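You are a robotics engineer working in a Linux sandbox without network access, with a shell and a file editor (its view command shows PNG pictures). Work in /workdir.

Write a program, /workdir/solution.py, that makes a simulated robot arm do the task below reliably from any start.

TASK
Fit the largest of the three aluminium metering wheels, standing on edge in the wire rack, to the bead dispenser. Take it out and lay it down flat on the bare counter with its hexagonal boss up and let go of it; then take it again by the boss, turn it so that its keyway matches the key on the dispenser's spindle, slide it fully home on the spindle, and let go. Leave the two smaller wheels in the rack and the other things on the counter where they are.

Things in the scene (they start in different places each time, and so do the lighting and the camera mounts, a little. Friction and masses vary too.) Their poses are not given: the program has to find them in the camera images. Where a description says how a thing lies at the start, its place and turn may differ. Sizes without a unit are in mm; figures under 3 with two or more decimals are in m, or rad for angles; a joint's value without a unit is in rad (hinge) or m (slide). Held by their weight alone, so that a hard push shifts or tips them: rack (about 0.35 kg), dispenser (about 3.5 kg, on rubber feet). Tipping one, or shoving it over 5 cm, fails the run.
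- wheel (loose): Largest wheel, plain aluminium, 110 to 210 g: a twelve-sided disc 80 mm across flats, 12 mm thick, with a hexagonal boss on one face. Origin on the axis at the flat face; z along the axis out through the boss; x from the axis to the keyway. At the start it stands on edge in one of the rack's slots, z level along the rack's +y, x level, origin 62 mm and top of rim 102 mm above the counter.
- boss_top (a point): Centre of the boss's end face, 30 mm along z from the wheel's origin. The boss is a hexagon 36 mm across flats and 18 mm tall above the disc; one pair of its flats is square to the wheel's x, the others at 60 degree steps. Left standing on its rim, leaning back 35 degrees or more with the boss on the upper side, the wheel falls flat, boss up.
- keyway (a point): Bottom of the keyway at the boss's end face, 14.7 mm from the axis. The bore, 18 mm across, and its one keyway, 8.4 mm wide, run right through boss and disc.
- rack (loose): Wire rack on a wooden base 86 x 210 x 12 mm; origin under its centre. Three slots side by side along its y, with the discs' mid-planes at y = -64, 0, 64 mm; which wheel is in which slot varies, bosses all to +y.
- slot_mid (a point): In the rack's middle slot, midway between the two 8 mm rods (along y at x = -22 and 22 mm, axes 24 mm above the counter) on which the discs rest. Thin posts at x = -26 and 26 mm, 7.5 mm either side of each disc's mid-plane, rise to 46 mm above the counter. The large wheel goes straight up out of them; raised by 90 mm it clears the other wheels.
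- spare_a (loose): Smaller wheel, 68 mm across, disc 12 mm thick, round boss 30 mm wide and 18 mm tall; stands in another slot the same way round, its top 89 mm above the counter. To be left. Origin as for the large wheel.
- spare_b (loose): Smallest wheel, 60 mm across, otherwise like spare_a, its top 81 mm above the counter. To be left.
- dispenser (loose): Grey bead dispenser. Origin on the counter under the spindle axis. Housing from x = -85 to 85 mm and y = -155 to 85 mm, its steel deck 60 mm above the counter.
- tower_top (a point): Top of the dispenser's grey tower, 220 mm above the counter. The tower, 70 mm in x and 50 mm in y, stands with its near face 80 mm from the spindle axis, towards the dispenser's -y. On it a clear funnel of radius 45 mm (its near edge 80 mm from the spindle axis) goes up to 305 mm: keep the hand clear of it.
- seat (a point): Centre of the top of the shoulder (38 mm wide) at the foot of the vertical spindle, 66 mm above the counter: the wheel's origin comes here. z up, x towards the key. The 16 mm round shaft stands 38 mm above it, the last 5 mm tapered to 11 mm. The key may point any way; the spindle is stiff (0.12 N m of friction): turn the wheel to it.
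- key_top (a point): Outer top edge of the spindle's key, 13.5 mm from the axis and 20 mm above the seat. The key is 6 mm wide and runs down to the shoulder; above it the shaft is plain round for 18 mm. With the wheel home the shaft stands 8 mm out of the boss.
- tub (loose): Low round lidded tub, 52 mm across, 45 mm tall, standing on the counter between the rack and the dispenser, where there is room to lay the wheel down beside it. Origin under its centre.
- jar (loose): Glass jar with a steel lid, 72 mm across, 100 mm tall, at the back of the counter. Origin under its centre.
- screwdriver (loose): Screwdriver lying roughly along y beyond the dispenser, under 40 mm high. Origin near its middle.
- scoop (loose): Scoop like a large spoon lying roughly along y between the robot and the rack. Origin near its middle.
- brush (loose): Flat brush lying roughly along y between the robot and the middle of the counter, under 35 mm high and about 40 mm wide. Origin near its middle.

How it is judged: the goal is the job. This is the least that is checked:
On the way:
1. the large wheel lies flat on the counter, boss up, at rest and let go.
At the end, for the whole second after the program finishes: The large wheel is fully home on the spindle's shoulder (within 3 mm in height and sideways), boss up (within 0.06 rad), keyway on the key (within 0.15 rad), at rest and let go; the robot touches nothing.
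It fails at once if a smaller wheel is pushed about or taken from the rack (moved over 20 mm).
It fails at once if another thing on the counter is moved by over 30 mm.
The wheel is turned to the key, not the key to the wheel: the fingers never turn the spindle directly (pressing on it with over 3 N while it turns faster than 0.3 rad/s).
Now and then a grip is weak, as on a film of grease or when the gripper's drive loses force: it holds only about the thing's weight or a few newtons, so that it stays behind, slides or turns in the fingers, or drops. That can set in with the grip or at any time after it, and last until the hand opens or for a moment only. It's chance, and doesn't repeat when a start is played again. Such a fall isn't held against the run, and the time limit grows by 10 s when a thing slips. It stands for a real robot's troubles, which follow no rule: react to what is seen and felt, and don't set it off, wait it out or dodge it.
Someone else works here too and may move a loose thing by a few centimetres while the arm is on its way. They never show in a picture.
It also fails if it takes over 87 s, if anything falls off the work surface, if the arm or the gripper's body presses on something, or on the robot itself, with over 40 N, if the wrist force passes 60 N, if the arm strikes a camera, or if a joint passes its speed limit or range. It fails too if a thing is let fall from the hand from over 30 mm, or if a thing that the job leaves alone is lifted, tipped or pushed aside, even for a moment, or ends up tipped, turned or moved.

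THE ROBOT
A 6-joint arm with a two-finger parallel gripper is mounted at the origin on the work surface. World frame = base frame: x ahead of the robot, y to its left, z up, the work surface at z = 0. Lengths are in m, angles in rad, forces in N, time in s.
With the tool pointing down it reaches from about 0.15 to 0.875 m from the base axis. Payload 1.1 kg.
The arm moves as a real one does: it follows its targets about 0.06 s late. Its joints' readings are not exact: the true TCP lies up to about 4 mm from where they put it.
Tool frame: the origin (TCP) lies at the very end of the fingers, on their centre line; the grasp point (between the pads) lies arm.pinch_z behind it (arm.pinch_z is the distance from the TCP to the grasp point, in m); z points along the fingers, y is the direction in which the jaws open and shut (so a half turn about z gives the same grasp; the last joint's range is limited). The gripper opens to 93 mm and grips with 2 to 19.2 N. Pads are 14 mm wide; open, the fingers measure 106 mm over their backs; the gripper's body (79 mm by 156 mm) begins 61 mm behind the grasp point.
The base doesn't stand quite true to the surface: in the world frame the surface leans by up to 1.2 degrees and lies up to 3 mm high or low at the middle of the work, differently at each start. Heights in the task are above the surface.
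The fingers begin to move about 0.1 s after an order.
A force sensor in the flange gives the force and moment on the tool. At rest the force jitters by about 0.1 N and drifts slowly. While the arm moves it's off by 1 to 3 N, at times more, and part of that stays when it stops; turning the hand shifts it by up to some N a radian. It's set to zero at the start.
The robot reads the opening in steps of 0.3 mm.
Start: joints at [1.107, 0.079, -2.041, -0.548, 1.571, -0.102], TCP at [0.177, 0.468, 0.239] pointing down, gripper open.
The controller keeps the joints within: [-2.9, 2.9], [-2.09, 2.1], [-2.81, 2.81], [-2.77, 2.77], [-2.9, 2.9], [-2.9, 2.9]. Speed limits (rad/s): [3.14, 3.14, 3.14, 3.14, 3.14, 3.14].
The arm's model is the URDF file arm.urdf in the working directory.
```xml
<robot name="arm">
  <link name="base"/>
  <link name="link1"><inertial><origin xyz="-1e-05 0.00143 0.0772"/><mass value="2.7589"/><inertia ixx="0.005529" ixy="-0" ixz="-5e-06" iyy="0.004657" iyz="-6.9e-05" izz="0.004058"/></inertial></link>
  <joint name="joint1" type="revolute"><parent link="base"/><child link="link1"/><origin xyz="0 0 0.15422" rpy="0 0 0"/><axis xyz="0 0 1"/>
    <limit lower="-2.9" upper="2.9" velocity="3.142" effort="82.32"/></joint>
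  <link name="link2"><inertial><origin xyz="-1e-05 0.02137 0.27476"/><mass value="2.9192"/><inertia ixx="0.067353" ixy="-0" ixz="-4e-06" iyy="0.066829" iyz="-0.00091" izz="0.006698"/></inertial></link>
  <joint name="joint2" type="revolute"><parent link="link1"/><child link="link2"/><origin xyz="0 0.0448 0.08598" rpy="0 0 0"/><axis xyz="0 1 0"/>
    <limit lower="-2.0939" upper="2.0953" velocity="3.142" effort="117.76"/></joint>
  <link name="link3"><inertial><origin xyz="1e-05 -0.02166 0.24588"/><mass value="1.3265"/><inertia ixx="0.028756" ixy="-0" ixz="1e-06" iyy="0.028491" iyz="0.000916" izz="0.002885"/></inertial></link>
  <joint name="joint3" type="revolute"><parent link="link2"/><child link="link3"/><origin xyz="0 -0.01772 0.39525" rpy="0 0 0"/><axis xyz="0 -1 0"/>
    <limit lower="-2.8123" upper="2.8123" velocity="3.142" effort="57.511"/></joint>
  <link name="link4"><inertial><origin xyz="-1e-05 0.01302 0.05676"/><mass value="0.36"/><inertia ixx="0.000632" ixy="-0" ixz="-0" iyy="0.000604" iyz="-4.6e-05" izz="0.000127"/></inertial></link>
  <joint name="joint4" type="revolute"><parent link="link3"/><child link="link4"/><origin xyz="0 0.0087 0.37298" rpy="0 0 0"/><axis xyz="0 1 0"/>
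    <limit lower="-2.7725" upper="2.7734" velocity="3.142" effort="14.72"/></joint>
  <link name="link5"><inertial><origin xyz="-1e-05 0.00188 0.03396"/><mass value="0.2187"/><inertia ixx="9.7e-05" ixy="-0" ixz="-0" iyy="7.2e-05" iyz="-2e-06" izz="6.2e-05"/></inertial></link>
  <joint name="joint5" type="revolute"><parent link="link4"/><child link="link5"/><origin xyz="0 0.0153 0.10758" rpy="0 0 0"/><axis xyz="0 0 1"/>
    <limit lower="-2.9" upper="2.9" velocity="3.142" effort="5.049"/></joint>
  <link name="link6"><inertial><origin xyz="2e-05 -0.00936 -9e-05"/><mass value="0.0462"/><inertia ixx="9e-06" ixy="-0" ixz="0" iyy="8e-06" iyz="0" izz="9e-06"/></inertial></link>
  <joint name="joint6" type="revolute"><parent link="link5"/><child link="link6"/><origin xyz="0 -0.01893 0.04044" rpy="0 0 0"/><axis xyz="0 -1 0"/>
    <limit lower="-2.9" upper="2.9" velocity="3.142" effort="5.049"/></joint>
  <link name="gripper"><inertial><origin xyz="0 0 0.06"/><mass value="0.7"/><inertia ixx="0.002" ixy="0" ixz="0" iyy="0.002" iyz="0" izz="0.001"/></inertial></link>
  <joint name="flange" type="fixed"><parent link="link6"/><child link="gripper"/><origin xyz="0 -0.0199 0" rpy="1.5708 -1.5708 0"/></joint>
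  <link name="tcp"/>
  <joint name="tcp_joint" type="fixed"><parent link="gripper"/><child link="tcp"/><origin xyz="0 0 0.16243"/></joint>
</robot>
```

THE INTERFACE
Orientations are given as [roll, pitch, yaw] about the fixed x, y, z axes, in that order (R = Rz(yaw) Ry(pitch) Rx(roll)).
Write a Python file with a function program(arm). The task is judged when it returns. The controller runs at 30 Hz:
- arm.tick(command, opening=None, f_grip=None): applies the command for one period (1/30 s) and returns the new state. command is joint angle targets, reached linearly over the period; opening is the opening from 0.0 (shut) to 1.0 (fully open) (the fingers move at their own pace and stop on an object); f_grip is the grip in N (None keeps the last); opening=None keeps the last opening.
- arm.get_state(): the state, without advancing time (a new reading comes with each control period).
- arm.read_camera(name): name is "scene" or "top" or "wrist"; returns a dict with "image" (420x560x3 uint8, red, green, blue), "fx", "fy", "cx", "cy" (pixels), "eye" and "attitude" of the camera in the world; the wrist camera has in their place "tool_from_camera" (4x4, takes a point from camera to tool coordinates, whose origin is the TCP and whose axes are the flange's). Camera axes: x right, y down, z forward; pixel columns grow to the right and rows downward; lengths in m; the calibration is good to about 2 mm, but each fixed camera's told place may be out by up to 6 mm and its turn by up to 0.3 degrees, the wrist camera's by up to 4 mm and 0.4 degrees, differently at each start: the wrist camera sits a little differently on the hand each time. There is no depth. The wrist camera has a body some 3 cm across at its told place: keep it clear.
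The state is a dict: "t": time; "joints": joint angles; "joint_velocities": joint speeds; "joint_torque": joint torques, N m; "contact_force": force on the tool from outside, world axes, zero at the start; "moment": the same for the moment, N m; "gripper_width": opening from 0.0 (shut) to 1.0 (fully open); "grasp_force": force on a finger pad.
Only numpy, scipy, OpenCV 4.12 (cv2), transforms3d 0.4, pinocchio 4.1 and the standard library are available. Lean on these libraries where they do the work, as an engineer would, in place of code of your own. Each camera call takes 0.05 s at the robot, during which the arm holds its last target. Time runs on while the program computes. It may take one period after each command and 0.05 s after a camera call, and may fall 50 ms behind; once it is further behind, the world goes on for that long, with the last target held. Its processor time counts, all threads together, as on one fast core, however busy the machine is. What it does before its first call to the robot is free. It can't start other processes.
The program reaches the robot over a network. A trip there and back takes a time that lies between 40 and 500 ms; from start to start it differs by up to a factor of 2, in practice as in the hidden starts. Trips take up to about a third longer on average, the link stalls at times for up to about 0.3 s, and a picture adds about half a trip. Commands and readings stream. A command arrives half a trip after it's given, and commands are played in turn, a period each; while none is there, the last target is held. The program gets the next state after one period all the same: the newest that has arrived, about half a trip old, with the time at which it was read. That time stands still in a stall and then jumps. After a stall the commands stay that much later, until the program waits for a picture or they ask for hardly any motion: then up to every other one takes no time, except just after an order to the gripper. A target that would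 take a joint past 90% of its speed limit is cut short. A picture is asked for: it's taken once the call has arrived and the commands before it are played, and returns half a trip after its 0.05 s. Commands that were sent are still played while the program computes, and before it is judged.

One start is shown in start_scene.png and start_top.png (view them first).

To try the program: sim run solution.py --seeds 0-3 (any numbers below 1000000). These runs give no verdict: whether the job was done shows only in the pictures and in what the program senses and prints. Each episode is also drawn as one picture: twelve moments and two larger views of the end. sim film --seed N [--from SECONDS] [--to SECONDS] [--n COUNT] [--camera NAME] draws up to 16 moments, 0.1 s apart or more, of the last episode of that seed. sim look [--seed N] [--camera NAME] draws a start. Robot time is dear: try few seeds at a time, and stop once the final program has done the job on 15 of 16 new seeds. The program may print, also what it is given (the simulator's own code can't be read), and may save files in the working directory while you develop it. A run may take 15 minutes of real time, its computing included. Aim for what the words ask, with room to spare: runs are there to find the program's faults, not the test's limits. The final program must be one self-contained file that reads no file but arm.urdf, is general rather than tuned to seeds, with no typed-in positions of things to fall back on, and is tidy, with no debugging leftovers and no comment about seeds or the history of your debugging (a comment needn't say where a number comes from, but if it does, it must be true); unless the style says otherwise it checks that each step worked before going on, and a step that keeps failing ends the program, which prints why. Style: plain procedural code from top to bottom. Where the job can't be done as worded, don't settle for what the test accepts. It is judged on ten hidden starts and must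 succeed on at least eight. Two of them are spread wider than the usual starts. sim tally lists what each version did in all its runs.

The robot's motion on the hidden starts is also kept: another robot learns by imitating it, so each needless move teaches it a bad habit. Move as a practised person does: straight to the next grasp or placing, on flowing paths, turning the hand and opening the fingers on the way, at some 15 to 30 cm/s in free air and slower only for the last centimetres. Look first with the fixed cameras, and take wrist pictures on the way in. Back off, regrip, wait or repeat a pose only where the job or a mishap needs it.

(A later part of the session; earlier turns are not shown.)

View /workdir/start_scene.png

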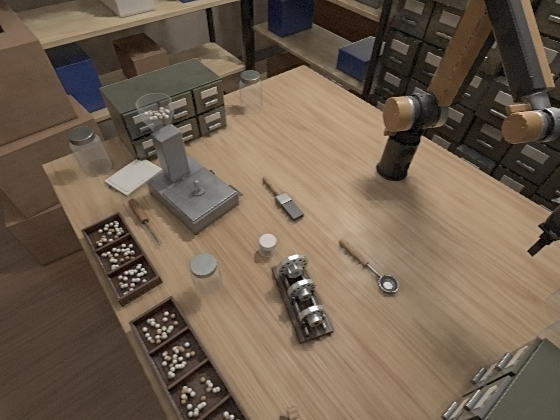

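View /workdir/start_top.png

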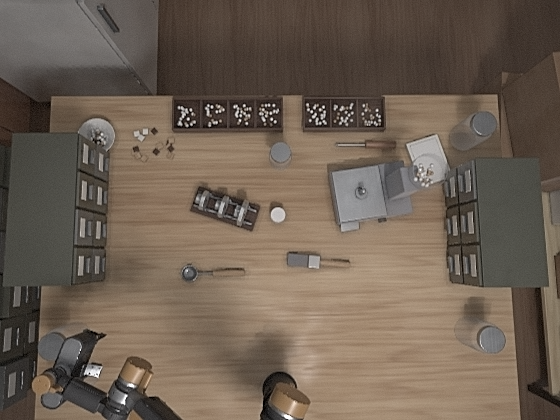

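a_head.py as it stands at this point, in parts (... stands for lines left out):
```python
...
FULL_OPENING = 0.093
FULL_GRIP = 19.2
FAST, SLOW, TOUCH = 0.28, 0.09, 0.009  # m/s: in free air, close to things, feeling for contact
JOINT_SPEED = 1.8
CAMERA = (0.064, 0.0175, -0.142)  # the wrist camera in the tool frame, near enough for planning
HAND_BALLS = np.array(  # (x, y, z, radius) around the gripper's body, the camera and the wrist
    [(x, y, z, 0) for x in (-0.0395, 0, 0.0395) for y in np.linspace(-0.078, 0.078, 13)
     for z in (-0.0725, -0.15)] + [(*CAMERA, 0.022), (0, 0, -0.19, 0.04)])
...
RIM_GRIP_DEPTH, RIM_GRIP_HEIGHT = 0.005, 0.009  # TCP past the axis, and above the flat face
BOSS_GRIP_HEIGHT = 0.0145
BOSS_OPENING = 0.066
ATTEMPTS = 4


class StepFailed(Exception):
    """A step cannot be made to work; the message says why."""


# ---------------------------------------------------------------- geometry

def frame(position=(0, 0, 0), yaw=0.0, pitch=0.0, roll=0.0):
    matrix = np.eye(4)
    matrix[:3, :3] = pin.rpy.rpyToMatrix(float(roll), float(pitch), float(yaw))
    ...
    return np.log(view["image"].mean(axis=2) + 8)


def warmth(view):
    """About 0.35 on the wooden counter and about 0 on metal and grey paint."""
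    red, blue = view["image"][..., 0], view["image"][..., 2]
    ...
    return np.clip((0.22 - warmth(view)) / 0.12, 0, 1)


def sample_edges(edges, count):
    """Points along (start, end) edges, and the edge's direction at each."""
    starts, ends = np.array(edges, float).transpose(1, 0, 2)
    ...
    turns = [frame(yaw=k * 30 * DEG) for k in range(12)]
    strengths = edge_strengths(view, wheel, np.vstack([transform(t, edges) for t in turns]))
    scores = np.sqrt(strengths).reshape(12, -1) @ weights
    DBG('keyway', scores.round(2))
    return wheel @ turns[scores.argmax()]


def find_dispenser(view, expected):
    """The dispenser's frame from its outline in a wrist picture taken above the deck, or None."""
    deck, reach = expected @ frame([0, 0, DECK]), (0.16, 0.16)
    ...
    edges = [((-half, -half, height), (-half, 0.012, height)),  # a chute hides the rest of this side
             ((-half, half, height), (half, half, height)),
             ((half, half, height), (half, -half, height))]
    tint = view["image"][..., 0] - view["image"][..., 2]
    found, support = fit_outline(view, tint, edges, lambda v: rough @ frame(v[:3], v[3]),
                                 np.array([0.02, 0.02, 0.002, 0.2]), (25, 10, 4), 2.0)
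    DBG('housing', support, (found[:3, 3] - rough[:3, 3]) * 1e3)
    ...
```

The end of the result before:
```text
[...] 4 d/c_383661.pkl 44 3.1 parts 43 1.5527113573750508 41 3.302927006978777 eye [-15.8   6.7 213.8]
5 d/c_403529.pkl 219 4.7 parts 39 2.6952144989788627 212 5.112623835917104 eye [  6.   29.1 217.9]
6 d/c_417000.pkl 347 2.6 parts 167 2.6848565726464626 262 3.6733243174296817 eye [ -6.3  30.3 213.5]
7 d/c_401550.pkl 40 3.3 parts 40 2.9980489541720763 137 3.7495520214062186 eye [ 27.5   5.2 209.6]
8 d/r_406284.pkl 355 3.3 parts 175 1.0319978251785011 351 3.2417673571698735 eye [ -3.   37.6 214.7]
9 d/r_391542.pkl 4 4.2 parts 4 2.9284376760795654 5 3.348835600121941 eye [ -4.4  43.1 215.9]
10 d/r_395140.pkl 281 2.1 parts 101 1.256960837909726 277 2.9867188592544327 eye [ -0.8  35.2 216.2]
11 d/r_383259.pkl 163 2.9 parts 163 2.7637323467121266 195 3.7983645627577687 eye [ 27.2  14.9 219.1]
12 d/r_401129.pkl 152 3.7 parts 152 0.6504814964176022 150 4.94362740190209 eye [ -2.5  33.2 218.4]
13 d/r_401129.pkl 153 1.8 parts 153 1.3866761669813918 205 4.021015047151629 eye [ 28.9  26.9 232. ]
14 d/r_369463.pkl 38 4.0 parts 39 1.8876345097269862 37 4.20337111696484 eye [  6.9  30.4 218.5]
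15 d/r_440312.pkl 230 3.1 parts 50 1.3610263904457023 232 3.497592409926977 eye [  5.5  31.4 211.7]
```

```bash
cd /workdir; python3 - <<'E'
s=open('a_head.py').read()
s=s.replace('''    """A step cannot be made to work; the message says why."""
''','''    """A step cannot be made to work; the message says why."""


class Mishap(Exception):
    """A step went wrong, but the job can go on from wherever the wheel now is."""
''').replace("ATTEMPTS = 4","TRAVEL_HEIGHT = 0.132\nATTEMPTS = 5")
s=s.replace('''def find_dispenser(''','''def find_upturned_wheel(view, below):
    """The frame of a wheel that lies boss down near a point of the counter, from its outline, or None."""
    face, reach, half = frame(below + [0, 0, BOSS_TOP]), (0.2, 0.2), DISC_WIDTH / 2
    rough, _ = find_box(rectify(view, greyness(view) - 0.5, face, reach, MAP_CELL), face, reach,
                        np.array([-half, half, -half, half]), [0.0])
    corners = [half / np.cos(15 * DEG) * np.array([np.cos(a), np.sin(a), 0])
               for a in np.arange(15, -346, -30) * DEG]
    for yaw in (0, 10 * DEG, 20 * DEG):
        found, support = fit_outline(view, tint(view), list(zip(corners, corners[1:])),
                                     lambda v: rough @ frame(v[:3], yaw + v[3]),
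                                     np.array([0.01, 0.01, 0.005, 0.2]), (14, 6, 3), 1.5)
        DBG('upturned', support, (found - rough)[:3, 3] * 1e3)
        if support.mean() > 30 and abs(found[2, 3] - rough[2, 3]) < 0.012:
            return frame([*found[:2, 3], rough[2, 3]], heading(found[:, 0]), roll=np.pi)
    return None


def find_dispenser(''')
s=s.replace('''    tint = view["image"][..., 0] - view["image"][..., 2]
    found, support = fit_outline(view, tint, edges,''','''    found, support = fit_outline(view, tint(view), edges,''')
a=s.index("def warmth");b=s.index("def sample_edges")
s=s[:a]+'''def tint(view):
    """Red less blue: high on the wooden counter, about 0 on metal and grey paint."""
    return view["image"][..., 0] - view["image"][..., 2]


def greyness(view):
    return np.clip((0.22 - tint(view) / (view["image"][..., 0] + 5)) / 0.12, 0, 1)


'''+s[b:]
open('a_head.py','w').write(s)

s=open('b_body.py').read()
a=s.index("def close_on");b=s.index("def look(")
s=s[:a]+'''def lost(robot):
    """A test for whether the fingers have closed past what they hold now."""
    before = width(robot)
    return lambda: width(robot) < max(before - 0.008, BOSS_WIDTH - 0.006)


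def close_fingers(robot):
    command(robot, robot["hand"], 0.0)
    for _ in range(45):
        command(robot, robot["hand"])
        if robot["state"]["grasp_force"] > 0.7 * FULL_GRIP or width(robot) < 0.005:
            return


def let_go(robot, opening):
    """Open the fingers and wait until they are clear of what they held."""
    clear = min(width(robot) + 0.004, opening - 0.002)
    robot["held"] = None
    command(robot, robot["hand"], opening)
    for _ in range(75):
        if width(robot) > clear:
            return
        command(robot, robot["hand"])
    raise StepFailed("the fingers do not open")


def lower_to_touch(robot, legs, limit):
    """Follow the legs until pushed up with `limit` newtons, then ease off to where that was felt."""
    pushes, dropped = [force(robot)[2]] * 20, lost(robot)

    def touched():
        pushes.append(force(robot)[2])
        return pushes[-1] - np.median(pushes[-20:]) > limit or pushes[-1] - pushes[0] > limit + 4

    if move(robot, legs, stop=lambda: touched() or dropped(), blend=0.3):
        return False
    if dropped():
        raise Mishap("the wheel slipped out of the fingers on its way down")
    overshoot = tool_frame(robot["state"]["joints"])[2, 3] - robot["hand"][2]
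    move(robot, [(raised(robot["hand"], overshoot), 0.2)], blend=0.07)
    return True


'''+s[b:]
s=s[:s.index("# ---------------------------------------------------------------- planning")]+'''# ---------------------------------------------------------------- planning

def make_hand(position, yaw, lean, point=(0, 0, 0)):
    """The hand that brings a point of the tool frame to `position`, yaw within the wrist's range."""
    tcp = position - transform(frame(yaw=yaw, pitch=lean, roll=np.pi), point)
    outward = heading(tcp) - np.arctan2(ARM_OFFSET, np.hypot(tcp[0], tcp[1]))
    return np.array([*tcp, outward + wrap(yaw - outward), lean])


def levelling_lean(held):
    """The lean at which a wheel, given in the tool frame, has its boss straight up."""
    return np.arctan2(-held[0, 2], -held[2, 2])


def fit_counter(standing):
    """The counter's slopes in x and y and its height, from how the wheel stands in the rack."""
    up = -standing[:3, 1]
    rows = np.array([[*standing[:2, 3], 1], [*MAP_CENTRE, 1], [1, 0, 0], [0, 1, 0]])
    values = np.array([standing[2, 3] - RACK_AXIS_HEIGHT, 0, *np.clip(-up[:2], -0.021, 0.021)])
    spread = np.array([0.001, 0.003, 0.006, 0.006])
    return np.linalg.lstsq(rows / spread[:, None], values / spread, rcond=None)[0]


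def on_counter(scene, point):
    return np.array([point[0], point[1], scene["counter"] @ [point[0], point[1], 1]])


def route_clearance(start, legs, dispenser):
    hands = [start] + [hand for hand, _ in legs]
    return min(tower_clearance(hand, dispenser)
               for a, b in zip(hands, hands[1:]) for hand in np.linspace(a, b, 7)[1:])


def plan_route(start, goal, dispenser):
    """Legs that arch over the things on the counter, bowing away from the tower where need be."""
    height = dispenser[2, 3] + TRAVEL_HEIGHT
    first, last, rise, fall = start, goal, [], [(goal, FAST)]
    if np.linalg.norm((goal - start)[:2]) < 0.02:
        return [(raised(start, np.clip(goal[2] - start[2], 0, 0.04)), 0.2), (goal, 0.2)]
    if start[2] < height - 0.02:
        first = start + [0.15, 0.15, 0, 0.25, 0.5] * (goal - start)
        first[2] = height
        rise = [(raised(start, 0.5 * (height - start[2])), 0.2), (first, FAST)]
    if goal[2] < height - 0.02:
        last = goal + 0.1 * (first - goal)
        last[2] = height
        fall = [(last, FAST), (goal, 0.2)]
    wanted = min(0.03, tower_clearance(start, dispenser), tower_clearance(goal, dispenser)) - 0.003
    routes = []
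    for bow, share in [(0, 0.5)] + [(bow, share) for bow in (0.03, 0.06, 0.1) for share in (0.5, 0.3, 0.7)]:
        middle = first + share * (last - first) + [*(bow * dispenser[:3, 1]), 0, 0]
        legs = rise + [(middle, FAST)] + fall
        routes.append((route_clearance(start, legs, dispenser), legs))
        if routes[-1][0] > wanted:
            break
    return max(routes, key=lambda route: route[0])[1]


def plan_rim_grip(scene, wheel):
    """The grip on a standing wheel's rim, leaning less if a cabinet is close on the boss side."""
    position = transform(wheel, [0, 0, RIM_GRIP_HEIGHT]) - [0, 0, RIM_GRIP_DEPTH]
    steps = np.arange(0.07, 0.20, MAP_CELL)
    line = position + np.outer(steps, wheel[:3, 2])
    past_rack = beyond_box(transform(np.linalg.inv(scene["rack"]), line), RACK_BASE) > 0.06
    space = steps[past_rack & (room(scene["maps"]["tall"], line) == 0)].min(initial=1.0)
    for lean in np.arange(RIM_LEAN, 19 * DEG, -3 * DEG):
        if CAMERA[0] * np.cos(lean) - CAMERA[2] * np.sin(lean) + 0.018 < space:
            break
    DBG('rim', space, lean / DEG, wheel[:3, 3] * 1e3)
    return make_hand(position, heading(wheel[:, 2]), lean - max(np.arcsin(wheel[2, 2]), 0) / 2)


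def footprint_margins(maps, spots, yaws):
    """The room left around a wheel on the counter and a hand that points at it along each yaw."""
    discs = ([("any", 0, 0, 0.056), ("tall", 0, 0, 0.075), ("tall", -0.14, 0, 0.035)]
             + [("any", u, v, 0.025) for u in (-0.075, -0.105) for v in (-0.057, -0.02, 0.02, 0.057)]
             + [("tall", u, v, 0.025) for u in (-0.04, -0.12) for v in (-0.057, 0.057)])
    ahead = np.c_[np.cos(yaws), np.sin(yaws)]
    return np.min([room(maps[name], spots[..., :2] + u * ahead + v * ahead[:, ::-1] * [-1, 1]) - radius
                   for name, u, v, radius in discs], axis=0)


def arm_fits(scene, hand):
    """Whether a low hand is in reach with the forearm clear of counter, base and tall things."""
    if not reachable(hand, margin=0.2):
        return False
    arm = forearm_points(hand)
    low = arm[arm[:, 2] < 0.16]
    return (np.all(low[:, 2] > 0.085) and np.all(np.hypot(low[:, 0], low[:, 1]) > 0.19)
            and np.all(room(scene["maps"]["tall"], low) > 0.02)
            and tower_distances(arm, scene["dispenser"]).min() > 0.12)


def plan_upturned_grip(scene, wheel):
    """The steeply leaning grip on the rim of a wheel that lies boss down."""
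    position = transform(wheel, [0, 0, RIM_GRIP_HEIGHT + 0.002])
    grips = [make_hand(position, heading(wheel[:, 0]) + k * 30 * DEG, MAX_LEAN, (0, 0, -RIM_GRIP_DEPTH))
             for k in range(12)]
    lowest = [(0, -0.05, 0), (0, 0.05, 0), CAMERA] + [(0.04, y, -0.08) for y in np.linspace(-0.07, 0.07, 5)]
    options = [(room(scene["maps"]["any"], transform(hand_frame(grip), lowest)).min(), grip)
               for grip in grips if arm_fits(scene, grip)]
    space, grip = max(options, key=lambda option: option[0], default=(0, None))
    if space < 0.01:
        raise StepFailed("the wheel lies boss down where there is no room to turn it over")
    return grip


def plan_place(scene, start, lean):
    """The hand that lays the wheel on bare counter, with room around it, near the way onward."""
    dispenser, (x, y) = scene["dispenser"], grid((0.21, 0.39), 0.015)
    spots = np.c_[x.ravel(), y.ravel()] + MAP_CENTRE
    spots = spots[(room(scene["maps"]["any"], spots) > 0.06) & (np.linalg.norm(spots, axis=1) > 0.26)]
    way = np.linalg.norm(spots - start[:2], axis=1) + 2 * np.linalg.norm(spots - dispenser[:2, 3], axis=1)
    options = []
    for turn in np.r_[70:161:10, -160:-69:15] * DEG:
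        yaws = heading(spots.T) + turn
        margins = footprint_margins(scene["maps"], spots, yaws)
        costs = way + 0.15 * np.abs(yaws - start[3]) + 14 * np.maximum(0.03 - margins, 0)
        options += [(costs[i], spots[i], yaws[i]) for i in np.flatnonzero(margins > 0.005)]
    for _, spot, yaw in sorted(options, key=lambda option: option[0]):
        place = make_hand(on_counter(scene, spot) + [0, 0, RIM_GRIP_HEIGHT], yaw, lean)
        if arm_fits(scene, place) and tower_clearance(raised(place, TRAVEL_HEIGHT), dispenser) > 0.05:
            DBG('place', place[:3] * 1e3, place[3:] / DEG)
            return place
    raise StepFailed("there is no bare counter on which to lay the wheel")


def boss_grip(wheel, flat, lean):
    """The hand on the boss, turned by `flat` from the keyway and leaning from the wheel's axis."""
    yaw = heading(wheel[:, 0]) + flat
    tip = np.arctan2(wheel[:2, 2] @ [np.cos(yaw), np.sin(yaw)], wheel[2, 2])
    middle = transform(wheel, [0, 0, BOSS_GRIP_HEIGHT + 0.007 * (1 + np.sin(lean))])
    return make_hand(middle, yaw, lean + tip, (0, 0, -0.007))


def choose_boss_grip(scene, wheel, chosen=None):
    """The (flat, lean) that suits the wheel both where it is and, once the key is known, at home.

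    An earlier choice is kept while it still fits. None if no grip does.
    """
    dispenser, wheels = scene["dispenser"], [wheel]
    if scene["key"] is not None:
        wheels.append(dispenser @ frame([0, 0, SEAT], scene["key"]))

    def clearance(choice, joint_margin):
        hands = [boss_grip(placement, *choice) for placement in wheels]
        if abs(hand_frame(hands[0])[:3, 1] @ wheel[:3, 2]) > 0.3:
            return 0.0
        least = min(tower_clearance(raised(hand, rise), dispenser) for hand in hands for rise in (0, 0.05))
        return least if least > 0 and all(reachable(hand, joint_margin) for hand in hands) else 0.0

    if chosen is not None and clearance(chosen, 0.03) > 0.008:
        return chosen
    flats = np.arange(30, 360, 60) * DEG
    if scene["key"] is not None:
        flats = flats[np.sin(scene["key"] + flats) > 0.3]  # the camera ends up away from the tower
    for lean in np.arange(0, 31, 5) * DEG:
        most, flat = max((clearance((flat, lean), 0.07), flat) for flat in flats)
        if most > 0.009:
            return flat, lean
    return None


def plan_hover(scene, held):
    """The upright hand above the spindle from which the camera looks down inside the deck's edge."""
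    dispenser = scene["dispenser"]
    height = TRAVEL_HEIGHT + 0.003 + 0.04 * abs(levelling_lean(held))
    hand = make_hand(transform(dispenser, [0, 0, height]), plan_home(scene, held)[3], 0)
    eye = transform(np.linalg.inv(dispenser) @ hand_frame(hand), CAMERA)
    hand[:3] += dispenser[:3, 1] * (HOUSING[3] - 0.014 - eye[1])
    return hand


def plan_home(scene, held):
    """The hand at which the held wheel is home, keyway on the key."""
    seat, lean = scene["dispenser"] @ frame([0, 0, SEAT], scene["key"]), levelling_lean(held)
    keyway = heading((frame(pitch=lean, roll=np.pi) @ held)[:, 0])
    return make_hand(seat[:3, 3], heading(seat[:, 0]) - keyway, lean, held[:3, 3])


# ---------------------------------------------------------------- looking

def travel(robot, scene, goal, opening=None):
    move(robot, plan_route(robot["hand"], goal, scene["dispenser"]), opening)


def spun(wheel, step=5):
    """Guesses for a wheel whose turn about its own axis is not known."""
    return [wheel @ frame(yaw=spin * DEG) for spin in range(-15, 15, step)]


def see_wheel_in_rack(robot, scene):
    """Look at the rack from the boss side, from a second angle if need be; the wheel or None."""
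    rack = scene["rack"]
    guesses = [guess for rise in (-0.008, 0, 0.008)
               for guess in spun(rack @ frame([0, 0, RACK_AXIS_HEIGHT + rise], roll=-np.pi / 2))]
    for eye, lean in (([0, 0.172, 0.275], 26 * DEG), ([0.02, 0.22, 0.27], 34 * DEG)):
        travel(robot, scene, make_hand(transform(rack, eye), heading(rack[:, 1]), lean, CAMERA), FULL_OPENING)
        wheel = find_wheel(look(robot), guesses)
        if wheel is not None:
            return wheel
    return None


def see_wheel_near(robot, expected, rises=(0,)):
    """The wheel, keyway included, seen from where the hand is now; or None."""
    view = look(robot)
    wheel = find_wheel(view, [guess for rise in rises for guess in spun(frame([0, 0, rise]) @ expected)])
    return None if wheel is None else turn_to_keyway(view, wheel)


def check_held_wheel(robot, view):
    """Bring the wheel's frame in the hand up to date, as it may have slid or swung in the fingers."""
    if width(robot) < BOSS_WIDTH - 0.006:
        raise Mishap("the wheel is no longer in the fingers")
    wheel = find_wheel(view, [frame([0, 0, sag]) @ view["tool"] @ frame(pitch=swing * DEG) @ robot["held"]
                              for sag in (0, -0.008) for swing in range(-60, 61, 12)])
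    if wheel is not None:
        DBG('held was', robot["held"][:3, 3] * 1e3, levelling_lean(robot["held"]) / DEG)
        robot["held"] = np.linalg.inv(view["tool"]) @ turn_to_keyway(view, wheel)
    DBG('held', wheel is not None, robot["held"][:3, 3] * 1e3, levelling_lean(robot["held"]) / DEG, 'roll', robot["held"][1, 2] / DEG)


def update_dispenser(scene, view):
    """Find the dispenser afresh; False if the camera is too far off the deck to place it exactly."""
    found = find_dispenser(view, scene["dispenser"])
    if found is None:
        raise StepFailed("the wrist camera does not show the dispenser")
    DBG('disp', (np.linalg.inv(scene["dispenser"]) @ found)[:3, 3] * 1e3)
    scene["dispenser"] = found
    return beyond_box(transform(np.linalg.inv(found), view["frame"][:3, 3]), HOUSING) < 0


def read_key(robot, scene):
    """Look down on the spindle, the gripper on the side away from the tower, and note the key's angle."""
    scores = 0
    for eye in ([0.002, 0.028, 0.277], [-0.004, 0.012, 0.27], [0.02, 0.015, 0.27]):
        dispenser = scene["dispenser"]
        travel(robot, scene, make_hand(transform(dispenser, eye), heading(dispenser[:, 0]), -10 * DEG, CAMERA))
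        view = look(robot)
        if update_dispenser(scene, view):
            scores = scores + score_key(view, scene["dispenser"])
            scene["key"], lead = best_angle(scores)
            DBG('key', scene["key"] / DEG, 'lead', lead)
            if lead > 1.5:
                return
    if scene["key"] is None or lead < 0.3:
        raise StepFailed("the spindle's key cannot be made out")


def search_for_wheel(robot, scene):
    """Find a wheel that got away: in the rack if the hand is over it, else below and around the hand."""
    near = robot["hand"].copy()
    move(robot, [(raised(near, max(TRAVEL_HEIGHT - near[2], 0)), 0.2)], FULL_OPENING)
    if beyond_box(transform(np.linalg.inv(scene["rack"]), near[:3]), RACK_BASE) < 0.03:
        wheel = see_wheel_in_rack(robot, scene)
        if wheel is not None:
            return wheel
    for offset in ((0, 0), (0, 0.17), (-0.14, 0), (0, -0.17), (0.14, 0)):
        below = on_counter(scene, near[:2] + offset)
        hand = make_hand(below + [0, 0, 0.36], np.clip(near[3], heading(below) - 2, heading(below) + 2),
                         -14 * DEG, CAMERA)
        while tower_clearance(hand, scene["dispenser"]) < 0.04:
            hand[:3] += 0.01 * scene["dispenser"][:3, 1]
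        if np.hypot(hand[0], hand[1]) < 0.2 or not reachable(hand):
            continue
        travel(robot, scene, hand)
        view = look(robot)
        flat = [frame([0, 0, z]) for z in (0, 0.02, 0.04, DECK, 0.08, 0.1)]
        propped = [frame([0, 0, z + 0.04 * np.sin(tip * DEG)], side * DEG, tip * DEG)
                   for z, tip in ((0, 20), (0, 45), (0, 70), (0, 90), (DECK, 20), (DECK, 45))
                   for side in range(0, 360, 30)]
        wheel = find_wheel(view, [guess for rest in flat for guess in spun(frame(below) @ rest)])
        if wheel is None:
            wheel = find_upturned_wheel(view, below)
        if wheel is None:
            wheel = find_wheel(view, [guess for rest in propped for guess in spun(frame(below) @ rest, 10)])
        DBG('search', offset, wheel if wheel is None else (wheel[:3, 3] * 1e3, wheel[:3, 2]))
        if wheel is not None and wheel[2, 3] - 0.04 * np.hypot(*wheel[:2, 2]) > below[2] - 0.012:
            return turn_to_keyway(view, wheel)
    raise StepFailed("the wheel got away and cannot be found")


# ---------------------------------------------------------------- the steps of the job

def grip_wheel(robot, legs, wheel, size, opening):
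    """Go in along the legs and close the fingers on a part of the wheel that is `size` wide."""
    if not move(robot, legs, opening, stop=felt(robot, 12)):
        move(robot, [(legs[-2][0], 0.2)], blend=0.15)
        raise Mishap("the hand met something on its way to the wheel")
    close_fingers(robot)
    if abs(width(robot) - size) > 0.004:
        let_go(robot, opening)
        raise Mishap("the fingers did not close on the wheel as planned")
    robot["held"] = np.linalg.inv(hand_frame(robot["hand"])) @ wheel


def carry(robot, legs):
    if not move(robot, legs, stop=lost(robot)):
        raise Mishap("the wheel slipped out of the fingers")


def take_by_rim(robot, scene, wheel):
    grip = plan_rim_grip(scene, wheel) if wheel[2, 2] > -0.5 else plan_upturned_grip(scene, wheel)
    if not reachable(grip):
        raise StepFailed("the wheel's rim is out of the hand's reach")
    before = grip + [0.015 * np.cos(grip[3]), 0.015 * np.sin(grip[3]), 0.03, 0, 0]
    nearby = np.all(np.abs(before - robot["hand"]) < [0.15, 0.15, 0.15, 0.3, 0.3])
    legs = [(before, 0.22)] if nearby else plan_route(robot["hand"], before, scene["dispenser"])
    grip_wheel(robot, legs + [(grip, SLOW)], wheel, DISC_WIDTH, FULL_OPENING)


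def lay_down(robot, scene):
    """Lift the held wheel, lay it boss up on bare counter and let go; returns its frame."""
    start = robot["hand"]
    lifted = raised(start, np.clip(on_counter(scene, start)[2] + 0.157 - start[2], 0, 0.12))
    place = plan_place(scene, lifted, max(levelling_lean(robot["held"]), -MAX_LEAN))
    carry(robot, [(start + 0.25 * (lifted - start), 0.12), (lifted, FAST)]
          + plan_route(lifted, raised(resting_hand(scene, place, robot["held"]), 0.028), scene["dispenser"]))
    check_held_wheel(robot, look(robot))
    rest = resting_hand(scene, place, robot["held"])
    if not lower_to_touch(robot, [(raised(rest, 0.005), 0.06), (raised(rest, -0.012), TOUCH)], 3.0):
        raise StepFailed("the wheel does not meet the counter")
    DBG('laid', (robot["hand"][2] - rest[2]) * 1e3)
    if robot["hand"][2] > rest[2] + 0.012:
        x, y = grid(MAP_REACH, MAP_CELL)
        distances = np.hypot(x + MAP_CENTRE[0] - place[0], y + MAP_CENTRE[1] - place[1])
        scene["maps"]["any"] = np.minimum(scene["maps"]["any"], distances - 0.04)
        raise Mishap("something is in the way where the wheel was to be laid")
    scene["counter"][2] += robot["hand"][2] - rest[2]
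    wheel = hand_frame(robot["hand"]) @ robot["held"]
    let_go(robot, FULL_OPENING)
    return frame(on_counter(scene, wheel[:3, 3]), heading(wheel[:, 0]))


def take_by_boss(robot, scene, wheel):
    """Look at the wheel from just above the planned grip, then take it by the boss."""
    choice = choose_boss_grip(scene, wheel)
    for _ in range(ATTEMPTS):
        if choice is None:
            raise StepFailed("no grip on the boss keeps the hand in reach and clear of the tower")
        above = raised(boss_grip(wheel, *choice), 0.06)
        travel(robot, scene, above, BOSS_OPENING if robot["hand"][2] > wheel[2, 3] + 0.04 else None)
        wheel = see_wheel_near(robot, wheel)
        if wheel is None or wheel[2, 2] < BOSS_UP:
            raise Mishap("the wheel does not lie boss up where it was left")
        scene["laid"] = scene["laid"] or lies_flat(scene, wheel)
        choice = choose_boss_grip(scene, wheel, choice)
        if choice is not None:
            grip = boss_grip(wheel, *choice)
            DBG('boss', np.array(choice) / DEG, (grip - above)[:3] * 1e3, (grip - above)[3:] / DEG, scene["laid"])
            if abs(grip[3] - above[3]) < 0.6 and np.linalg.norm((grip - above)[:2]) < 0.045:
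                grip_wheel(robot, [(raised(grip, 0.025), 0.2), (grip, SLOW)], wheel, BOSS_WIDTH, BOSS_OPENING)
                return
    raise StepFailed("the wheel is seen in a different place at each look")


def lies_flat(scene, wheel):
    return wheel[2, 2] > np.cos(4 * DEG) and wheel[2, 3] < on_counter(scene, wheel[:3, 3])[2] + 0.009


def line_up(robot, scene):
    """Carry the wheel above the spindle and measure both in one picture; returns the hand for home."""
    for _ in range(ATTEMPTS):
        carry(robot, plan_route(robot["hand"], plan_hover(scene, robot["held"]), scene["dispenser"]))
        view = look(robot)
        check_held_wheel(robot, view)
        if update_dispenser(scene, view):
            home = plan_home(scene, robot["held"])
            if (abs(robot["held"][1, 2]) > 4 * DEG or not reachable(home, 0.02)
                    or tower_clearance(home, scene["dispenser"]) < 0.003):
                raise Mishap("the wheel has turned too far in the fingers")
            return home
    raise StepFailed("the dispenser is seen in a different place at each look")


def slide_home(robot, scene):
    """Slide the wheel down the spindle, let go, and check that it is home."""
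    home = line_up(robot, scene)
    entry = [(raised(home, SHAFT_HEIGHT + 0.007), SLOW)]
    for twist in (0, 6 * DEG, -6 * DEG):
        goal = home + [0, 0, 0, twist, 0]
        if twist:
            entry = [(raised(goal, KEY_HEIGHT + 0.004), 0.02)]
        lower_to_touch(robot, entry + [(raised(goal, 0.003), 0.025), (raised(goal, -0.0015), TOUCH)], 5.0)
        short = robot["hand"][2] - home[2]
        DBG('short', short * 1e3)
        if abs(short - KEY_HEIGHT) > 0.007:
            break
    if short > 0.006:
        move(robot, [(raised(robot["hand"], SHAFT_HEIGHT + 0.015 - short), 0.05)])
        if short < KEY_HEIGHT + 0.007:
            scene["key"] = None
        raise Mishap(f"the wheel stopped {short * 1000:.0f} mm short of the shoulder")
    let_go(robot, BOSS_OPENING)
    move(robot, [(raised(robot["hand"], 0.05), 0.2)])
    seat = scene["dispenser"] @ frame([0, 0, SEAT], scene["key"])
    wheel = see_wheel_near(robot, seat, rises=(0, KEY_HEIGHT))
    DBG('FINAL', wheel is not None and ((np.linalg.inv(seat) @ wheel)[:3, 3] * 1e3, np.array([heading((np.linalg.inv(seat) @ wheel)[:, 0])]) / DEG, wheel[:2, 2] / DEG))
    if wheel is None or np.abs(wheel - seat)[:3, 3].max() > 0.004:
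        raise Mishap("the wheel is not home on the shoulder")


def do_job(robot):
    rack, dispenser, maps = survey_counter(look(robot, "top"))
    scene = {"rack": rack, "dispenser": dispenser, "maps": maps, "key": None, "laid": False}
    robot["camera_shift"] = find_camera_shift(look(robot))
    wheel = see_wheel_in_rack(robot, scene)
    if wheel is None:
        raise StepFailed("the large wheel is not to be seen in the rack")
    scene["counter"] = fit_counter(wheel)
    dispenser[:3, 3] = on_counter(scene, dispenser[:3, 3])

    for attempt in range(ATTEMPTS):
        try:
            if attempt > 0:
                holding = robot["held"] is not None and width(robot) > BOSS_WIDTH - 0.006
                wheel = lay_down(robot, scene) if holding else search_for_wheel(robot, scene)
                robot["held"] = None
            if wheel[2, 2] < BOSS_UP:
                take_by_rim(robot, scene, wheel)
                wheel = lay_down(robot, scene)
            elif not (scene["laid"] or lies_flat(scene, wheel)) or choose_boss_grip(scene, wheel) is None:
                scene["key"] = None
                take_by_boss(robot, scene, wheel)
                wheel = lay_down(robot, scene)
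            if scene["key"] is None:
                read_key(robot, scene)
            take_by_boss(robot, scene, wheel)
            if not scene["laid"]:
                raise Mishap("the wheel did not come to lie flat on the counter")
            slide_home(robot, scene)
            return
        except Mishap as mishap:
            print(f"Mishap: {mishap}.")
    raise StepFailed(f"the job went wrong {ATTEMPTS} times")


def program(arm):
    state = arm.get_state()
    tool = tool_frame(state["joints"])
    robot = {"arm": arm, "state": state, "joints": state["joints"], "camera_shift": np.eye(4),
             "hand": make_hand(tool[:3, 3], heading(tool[:, 0]), 0), "held": None}
    try:
        do_job(robot)
        print("Done: the wheel is home on the spindle.")
    except StepFailed as failure:
        print(f"Stopped: {failure}.")
'''
s=s.replace('''def boss_grip(wheel''','''def resting_hand(scene, place, held):
    """The hand at which the held wheel meets the counter, as near flat as the hand can lean."""
    lean = max(levelling_lean(held), -MAX_LEAN)
    if lean - levelling_lean(held) > 40 * DEG:
        lean -= 7 * DEG  # standing on its rim, the wheel keeps the gripper further off the counter
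    rise = DISC_WIDTH / 2 * np.sin(lean - levelling_lean(held))
    return make_hand(on_counter(scene, place) + [0, 0, rise], place[3], lean, held[:3, 3])


def boss_grip(wheel''')
open('b_body.py','w').write(s)
s=open('a_head.py').read()
s=s.replace("JOINT_SPEED = 1.8\n","JOINT_SPEED = 1.8\nARM_OFFSET = 0.051  # the wrist lies this far to the left of the first joint's axis\n").replace("TRAVEL_HEIGHT =","BOSS_UP = 0.8  # least upward part of the wheel's axis at which the boss can be taken\nTRAVEL_HEIGHT =")
s=s.replace("DBG('keyway', scores.round(2))","DBG('keyway', scores.argmax(), np.sort(scores)[-2:])")
open('a_head.py','w').write(s)
E
sh mk.sh; cat > r.sh <<'E'
sim run ${2:-dev.py} --seeds $1 > d/log_$1.txt; grep -v 'drawn\|parts\|printed\|held was' d/log_$1.txt | sed 's/(forces smoothed.*limit)//; s/^ *//' | awk '/^seed/{printf "\n\n"} {printf "%s | ",$0}'; grep -m1 drawn d/log_$1.txt
E
sh r.sh 8-15
```

```text


seed 8: ran (24.52 s, 0.31 s of it while the program computed) | peaks : {'wrist_N': 13.58, 'joint_speed': 0.58}; upsets: ['dispenser was moved 16 mm at 11.2 s'] | 2.2 rim 1 35 [528.8 151.7  60.2] | 4.6 place [ 360.  -330.    11.3] [ 77.5 -55.5] | 7.7 keyway 0 [2.9 4. ] | 7.7 held True [-1.4  0.   7.3] -58.7 roll 0.0325 | 9.5 laid -1.03 | 11.7 housing [25 38  0] [ 7.3  3.7 -0. ] | 11.7 disp [12.   5.5 -0. ] | 11.7 key 242 lead 4.57 | 14.2 keyway 0 [4.5 6.6] | 14.2 boss [210.   0.] [  1.    0.2 -60.5] [-0.4 -0.8] True | 19.0 keyway 0 [4.9 6.4] | 19.0 held True [-0.1 -0.1 14.6] -0.455 roll 0.421 | 19.0 housing [31 40 40] [ 3.7  1.9 -3.1] | 19.0 disp [ 0.1  0.8 -3.1] | 21.9 short 0.825 | 22.8 keyway 0 [4.  5.4] | 22.8 FINAL (array([0.2, 0.5, 0.4]), array([0.]), array([0.3, 0.4])) | Done: the wheel is home on the spindle. | d/r_425692.pkl | 

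seed 9: ran (22.92 s, 0.23 s of it while the program computed) | peaks : {'wrist_N': 9.55, 'joint_speed': 0.58}; upsets: ['dispenser was moved 22 mm at 11.0 s'] | 2.8 rim 1 35 [610.7 165.4  56.8] | 4.8 place [ 390.  -315.     7.3] [ 81.1 -55.1] | 8.0 keyway 0 [3.7 5.3] | 8.0 held True [-10.8  -0.1  -0.5] -56 roll 0.101 | 9.2 laid 4.36 | 11.6 housing [19 40 39] [-1.4 -1.1  3. ] | 11.6 disp [-21.3 -21.3   3. ] | 11.6 key 97 lead 4.5 | 13.6 keyway 0 [4. 6.] | 13.6 boss [330.   0.] [  1.2  -0.4 -60.5] [-0.2  0.2] True | 17.2 keyway 0 [3.7 4.2] | 17.2 held True [-0.8  0.1 14. ] -1.07 roll -0.35 | 17.2 housing [ 9 40 40] [ 0.4 -0.2  1.6] | 17.2 disp [ 0.5 -0.1  1.6] | 20.2 short -1.5 | 21.2 keyway 0 [3.8 5.7] | 21.2 FINAL (array([ 0.2, -0.1, -1.1]), array([0.1]), array([0.9, 0.1])) | Done: the wheel is home on the spindle. | d/r_412643.pkl | 

seed 10: ran (21.17 s, 0.31 s of it while the program computed) | peaks : {'wrist_N': 18.95, 'joint_speed': 0.57} | 2.9 rim 1 35 [587.7  70.8  61.1] | 4.9 place [ 375. -240.    4.] [ 57.4 -54.6] | 7.5 keyway 0 [3.9 5.4] | 7.5 held True [-10.3  -0.1  -0.4] -55.8 roll -0.106 | 8.5 laid 6.4 | 10.5 housing [19 40 40] [3.9 3.6 1.9] | 10.5 disp [ 0.6 -5.5  1.9] | 10.5 key 295 lead 3.24 | 12.6 keyway 0 [4.4 6.3] | 12.6 boss [150.   0.] [  1.1  -1.9 -60.5] [-0.4 -0.9] True | 15.8 keyway 0 [4.5 5.8] | 15.8 held True [ 0.  -0.5 14.4] -0.957 roll 1.21 | 15.8 housing [21 40 40] [3.  3.7 1.4] | 15.8 disp [-0.2 -1.1  1.4] | 18.6 short 0.772 | 19.6 keyway 0 [4.2 6.4] | 19.6 FINAL (array([ 0.5, -0. ,  0.3]), array([0.]), array([ 1.3, -0.3])) | Done: the wheel is home on the spindle. | d/r_439370.pkl | 

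seed 11: ran (1.94 s, 0.12 s of it while the program computed) | peaks : {'wrist_N': 0.02, 'joint_speed': 0.0} | Stopped: the wrist camera does not show the finger pads. | d/r_381491.pkl | 

seed 12: ran (59.66 s, 0.49 s of it while the program computed) | peaks : {'wrist_N': 14.57, 'joint_speed': 0.57} | 2.7 rim 1 35 [530.5 174.   60.6] | 4.6 place [ 285.  -225.    10.5] [ 51.7 -55.2] | 7.6 keyway 0 [4.1 5.2] | 7.6 held True [-10.    0.1  -0. ] -55.3 roll -0.204 | 9.4 laid -1.26 | 11.5 housing [21 40  4] [ 3.8  1.9 -1.2] | 11.5 disp [  0.  -10.6  -1.2] | 11.5 key 153 lead 2.79 | 13.6 keyway 0 [4.3 6.8] | 13.6 boss [270.   0.] [  1.2  -0.2 -61. ] [-0.4  0. ] True | 17.8 keyway 0 [4.4 6. ] | 17.8 held True [-0.1 -0.7 14. ] -1.04 roll 1.62 | 17.8 housing [ 7 39 40] [-0.9 -1.1  8.5] | 17.8 disp [-1.  -1.   8.5] | 20.8 short -1.5 | 21.8 keyway 0 [3.1 4.6] | 21.8 FINAL (array([-0.1, -1.2, -8.1]), array([1.8]), array([-0.6,  0.6])) | Mishap: the wheel is not home on the shoulder. | 23.4 search (0, 0) (array([ 500.6, -197.9,   66.2]), array([-0.,  0.,  1.])) | 23.4 keyway 5 [3.7 4.8] | 24.4 keyway 0 [3.1 4.5] | 24.4 boss [270.   0.] [  1.4  -1.  -57.6] [-0.   0.3] True | 26.8 keyway 0 [3.8 5.5] | 26.8 held True [ 0.5  0.2 15.1] 0.185 roll -0.608 | 26.8 housing [ 6 39 40] [3.5 0.6 0.1] | 26.8 disp [-0.4  0.2  0.1] | 29.9 short -1.5 | 30.9 keyway 0 [3.2 4.5] | 30.9 FINAL (array([-0.5, -1.6, -8.2]), array([-3.1]), array([-0.6,  0.7])) | Mishap: the wheel is not home on the shoulder. | 32.4 search (0, 0) (array([ 500.7, -197.8,   66.3]), array([-0.,  0.,  1.])) | 32.4 keyway 5 [3.7 5. ] | 33.4 keyway 0 [3.  4.5] | 33.4 boss [270.   0.] [  1.2  -0.8 -57.8] [-0.1  0.3] True | 35.8 keyway 0 [3.8 5.6] | 35.8 held True [ 0.4  0.1 15.1] 0.181 roll -0.563 | 35.8 housing [ 8 39 40] [4.  0.5 0. ] | 35.8 disp [0. 0. 0.] | 38.8 short -1.5 | 39.8 keyway 0 [3.2 4.6] | 39.8 FINAL (array([-0.4, -1.6, -8.2]), array([-3.]), array([-0.5,  0.7])) | Mishap: the wheel is not home on the shoulder. |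 41.4 search (0, 0) (array([ 500.6, -197.5,   66.3]), array([-0.,  0.,  1.])) | 41.4 keyway 5 [3.7 5. ] | 42.4 keyway 0 [2.9 4.3] | 42.4 boss [270.   0.] [  1.2  -0.9 -57.8] [-0.1  0.4] True | 44.8 keyway 0 [3.8 5.5] | 44.8 held True [ 0.4  0.2 15.1] 0.0718 roll -0.621 | 44.8 housing [ 8 39 40] [4.  0.5 0. ] | 44.8 disp [-0. -0.  0.] | 47.9 short -1.5 | 48.9 keyway 0 [3.  4.5] | 48.9 FINAL (array([-0.6, -1.7, -8.1]), array([-3.2]), array([-0.6,  0.6])) | Mishap: the wheel is not home on the shoulder. | 50.4 search (0, 0) (array([ 500.8, -197.7,   66.1]), array([-0.,  0.,  1.])) | 50.4 keyway 5 [3.7 4.9] | 51.5 keyway 0 [3.  4.3] | 51.5 boss [270.   0.] [  1.3  -0.9 -57.5] [-0.1  0.4] True | 53.9 keyway 0 [3.8 5.6] | 53.9 held True [ 0.5  0.2 15.1] 0.142 roll -0.608 | 53.9 housing [ 8 39 40] [4.  0.5 0. ] | 53.9 disp [0. 0. 0.] | 56.9 short -1.5 | 57.9 keyway 0 [3.1 4.5] | 57.9 FINAL (array([-0.5, -1.7, -8.3]), array([-3.2]), array([-0.5,  0.8])) | Mishap: the wheel is not home on the shoulder. | Stopped: the job went wrong 5 times. | d/r_387287.pkl | 

seed 13: ran (21.49 s, 0.12 s of it while the program computed) | peaks : {'wrist_N': 13.05, 'joint_speed': 0.57}; upsets: ['dispenser was moved 32 mm at 9.4 s'] | 2.3 rim 1 35 [533.7 267.5  61.8] | 4.1 place [435.   75.    8.3] [119.8 -54.8] | 6.4 keyway 0 [3.5 5.2] | 6.4 held True [-10.6  -0.2  -0.4] -55.2 roll 0.417 | 7.9 laid 1.48 | 10.1 housing [11 40 37] [-0.2 -4.5  1.2] | 10.1 disp [-29.1 -28.3   1.2] | 10.1 key 165 lead 2.63 | 12.1 keyway 0 [3.9 6.7] | 12.1 boss [270.   0.] [  1.6   0.3 -59.7] [-0.1  0.4] True | 16.1 keyway 0 [3.7 4.9] | 16.1 held True [-0.2  0.1 14.4] -0.0414 roll -0.442 | 16.1 housing [24 40 40] [0.7 0.3 0.1] | 16.1 disp [0.7 0.1 0.1] | 18.9 short 0.796 | 19.9 keyway 0 [3.7 5.6] | 19.9 FINAL (array([-0.5,  0.1,  0.1]), array([0.1]), array([ 0.6, -0.8])) | Done: the wheel is home on the spindle. | d/r_434209.pkl | 

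seed 14: ran (20.47 s, 0.22 s of it while the program computed) | peaks : {'wrist_N': 12.13, 'joint_speed': 0.58} | 2.2 rim 1 35 [465.2  98.1  59.2] | 4.2 place [ 390. -255.    7.] [ 86.8 -55. ] | 6.8 keyway 0 [3.6 4.4] | 6.8 held True [-10.4   0.1  -0.8] -56.5 roll -0.191 | 8.1 laid 1.95 | 10.3 housing [20 40 40] [2.7 3.1 1.1] | 10.3 disp [-0.5 -9.8  1.1] | 10.3 key 18 lead 3.94 | 12.1 keyway 0 [3.7 4.9] | 12.1 boss [90.  0.] [  0.4  -1.  -60.5] [-0.2  0.7] True | 15.3 keyway 0 [3.6 5.1] | 15.3 held True [ 0.4  0.1 14.2] 0.138 roll -0.917 | 15.3 housing [30 40 39] [4.6 0.5 0.5] | 15.3 disp [ 0.6 -0.7  0.5] | 18.0 short 0.629 | 18.9 keyway 0 [3.9 6. ] | 18.9 FINAL (array([-0.1, -0.1,  0.6]), array([-0.4]), array([-0.1,  0.8])) | Done: the wheel is home on the spindle. | d/r_403881.pkl | 

seed 15: ran (23.72 s, 0.23 s of it while the program computed) | peaks : {'wrist_N': 13.63, 'joint_speed': 0.58} | 2.4 rim 1 35 [556.6 306.   64.2] | 4.5 place [ 435.  -240.     7.2] [ 91.1 -54.8] | 7.8 keyway 0 [3.5 4.7] | 7.8 held True [-8.7 -0.1 -0.1] -54.9 roll 0.152 | 10.1 laid -5.26 | 12.4 housing [19 39  0] [ 8.3  2.9 -0. ] | 12.4 disp [  0.7 -11.5  -0. ] | 12.4 key 348 lead 4.48 | 14.5 keyway 0 [3.8 5.8] | 14.5 boss [90.  0.] [  0.6  -1.  -59.9] [-0.3 -0.2] True | 18.0 keyway 0 [4.  5.4] | 18.0 held True [ 0.6 -0.  14.5] 0.0451 roll -0.395 | 18.0 housing [21 40 40] [ 2.4  1.  -4.2] | 18.0 disp [-1.4  0.3 -4.2] | 21.0 short -1.5 | 22.0 keyway 0 [4.2 6.4] | 22.0 FINAL (array([ 0.1, -0.6,  0. ]), array([0.1]), array([ 0.1, -0.3])) | Done: the wheel is home on the spindle. | d/r_387458.pkl | 8 run | seed 8 drawn, picture: /workdir/pics/film_26_8.png
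```

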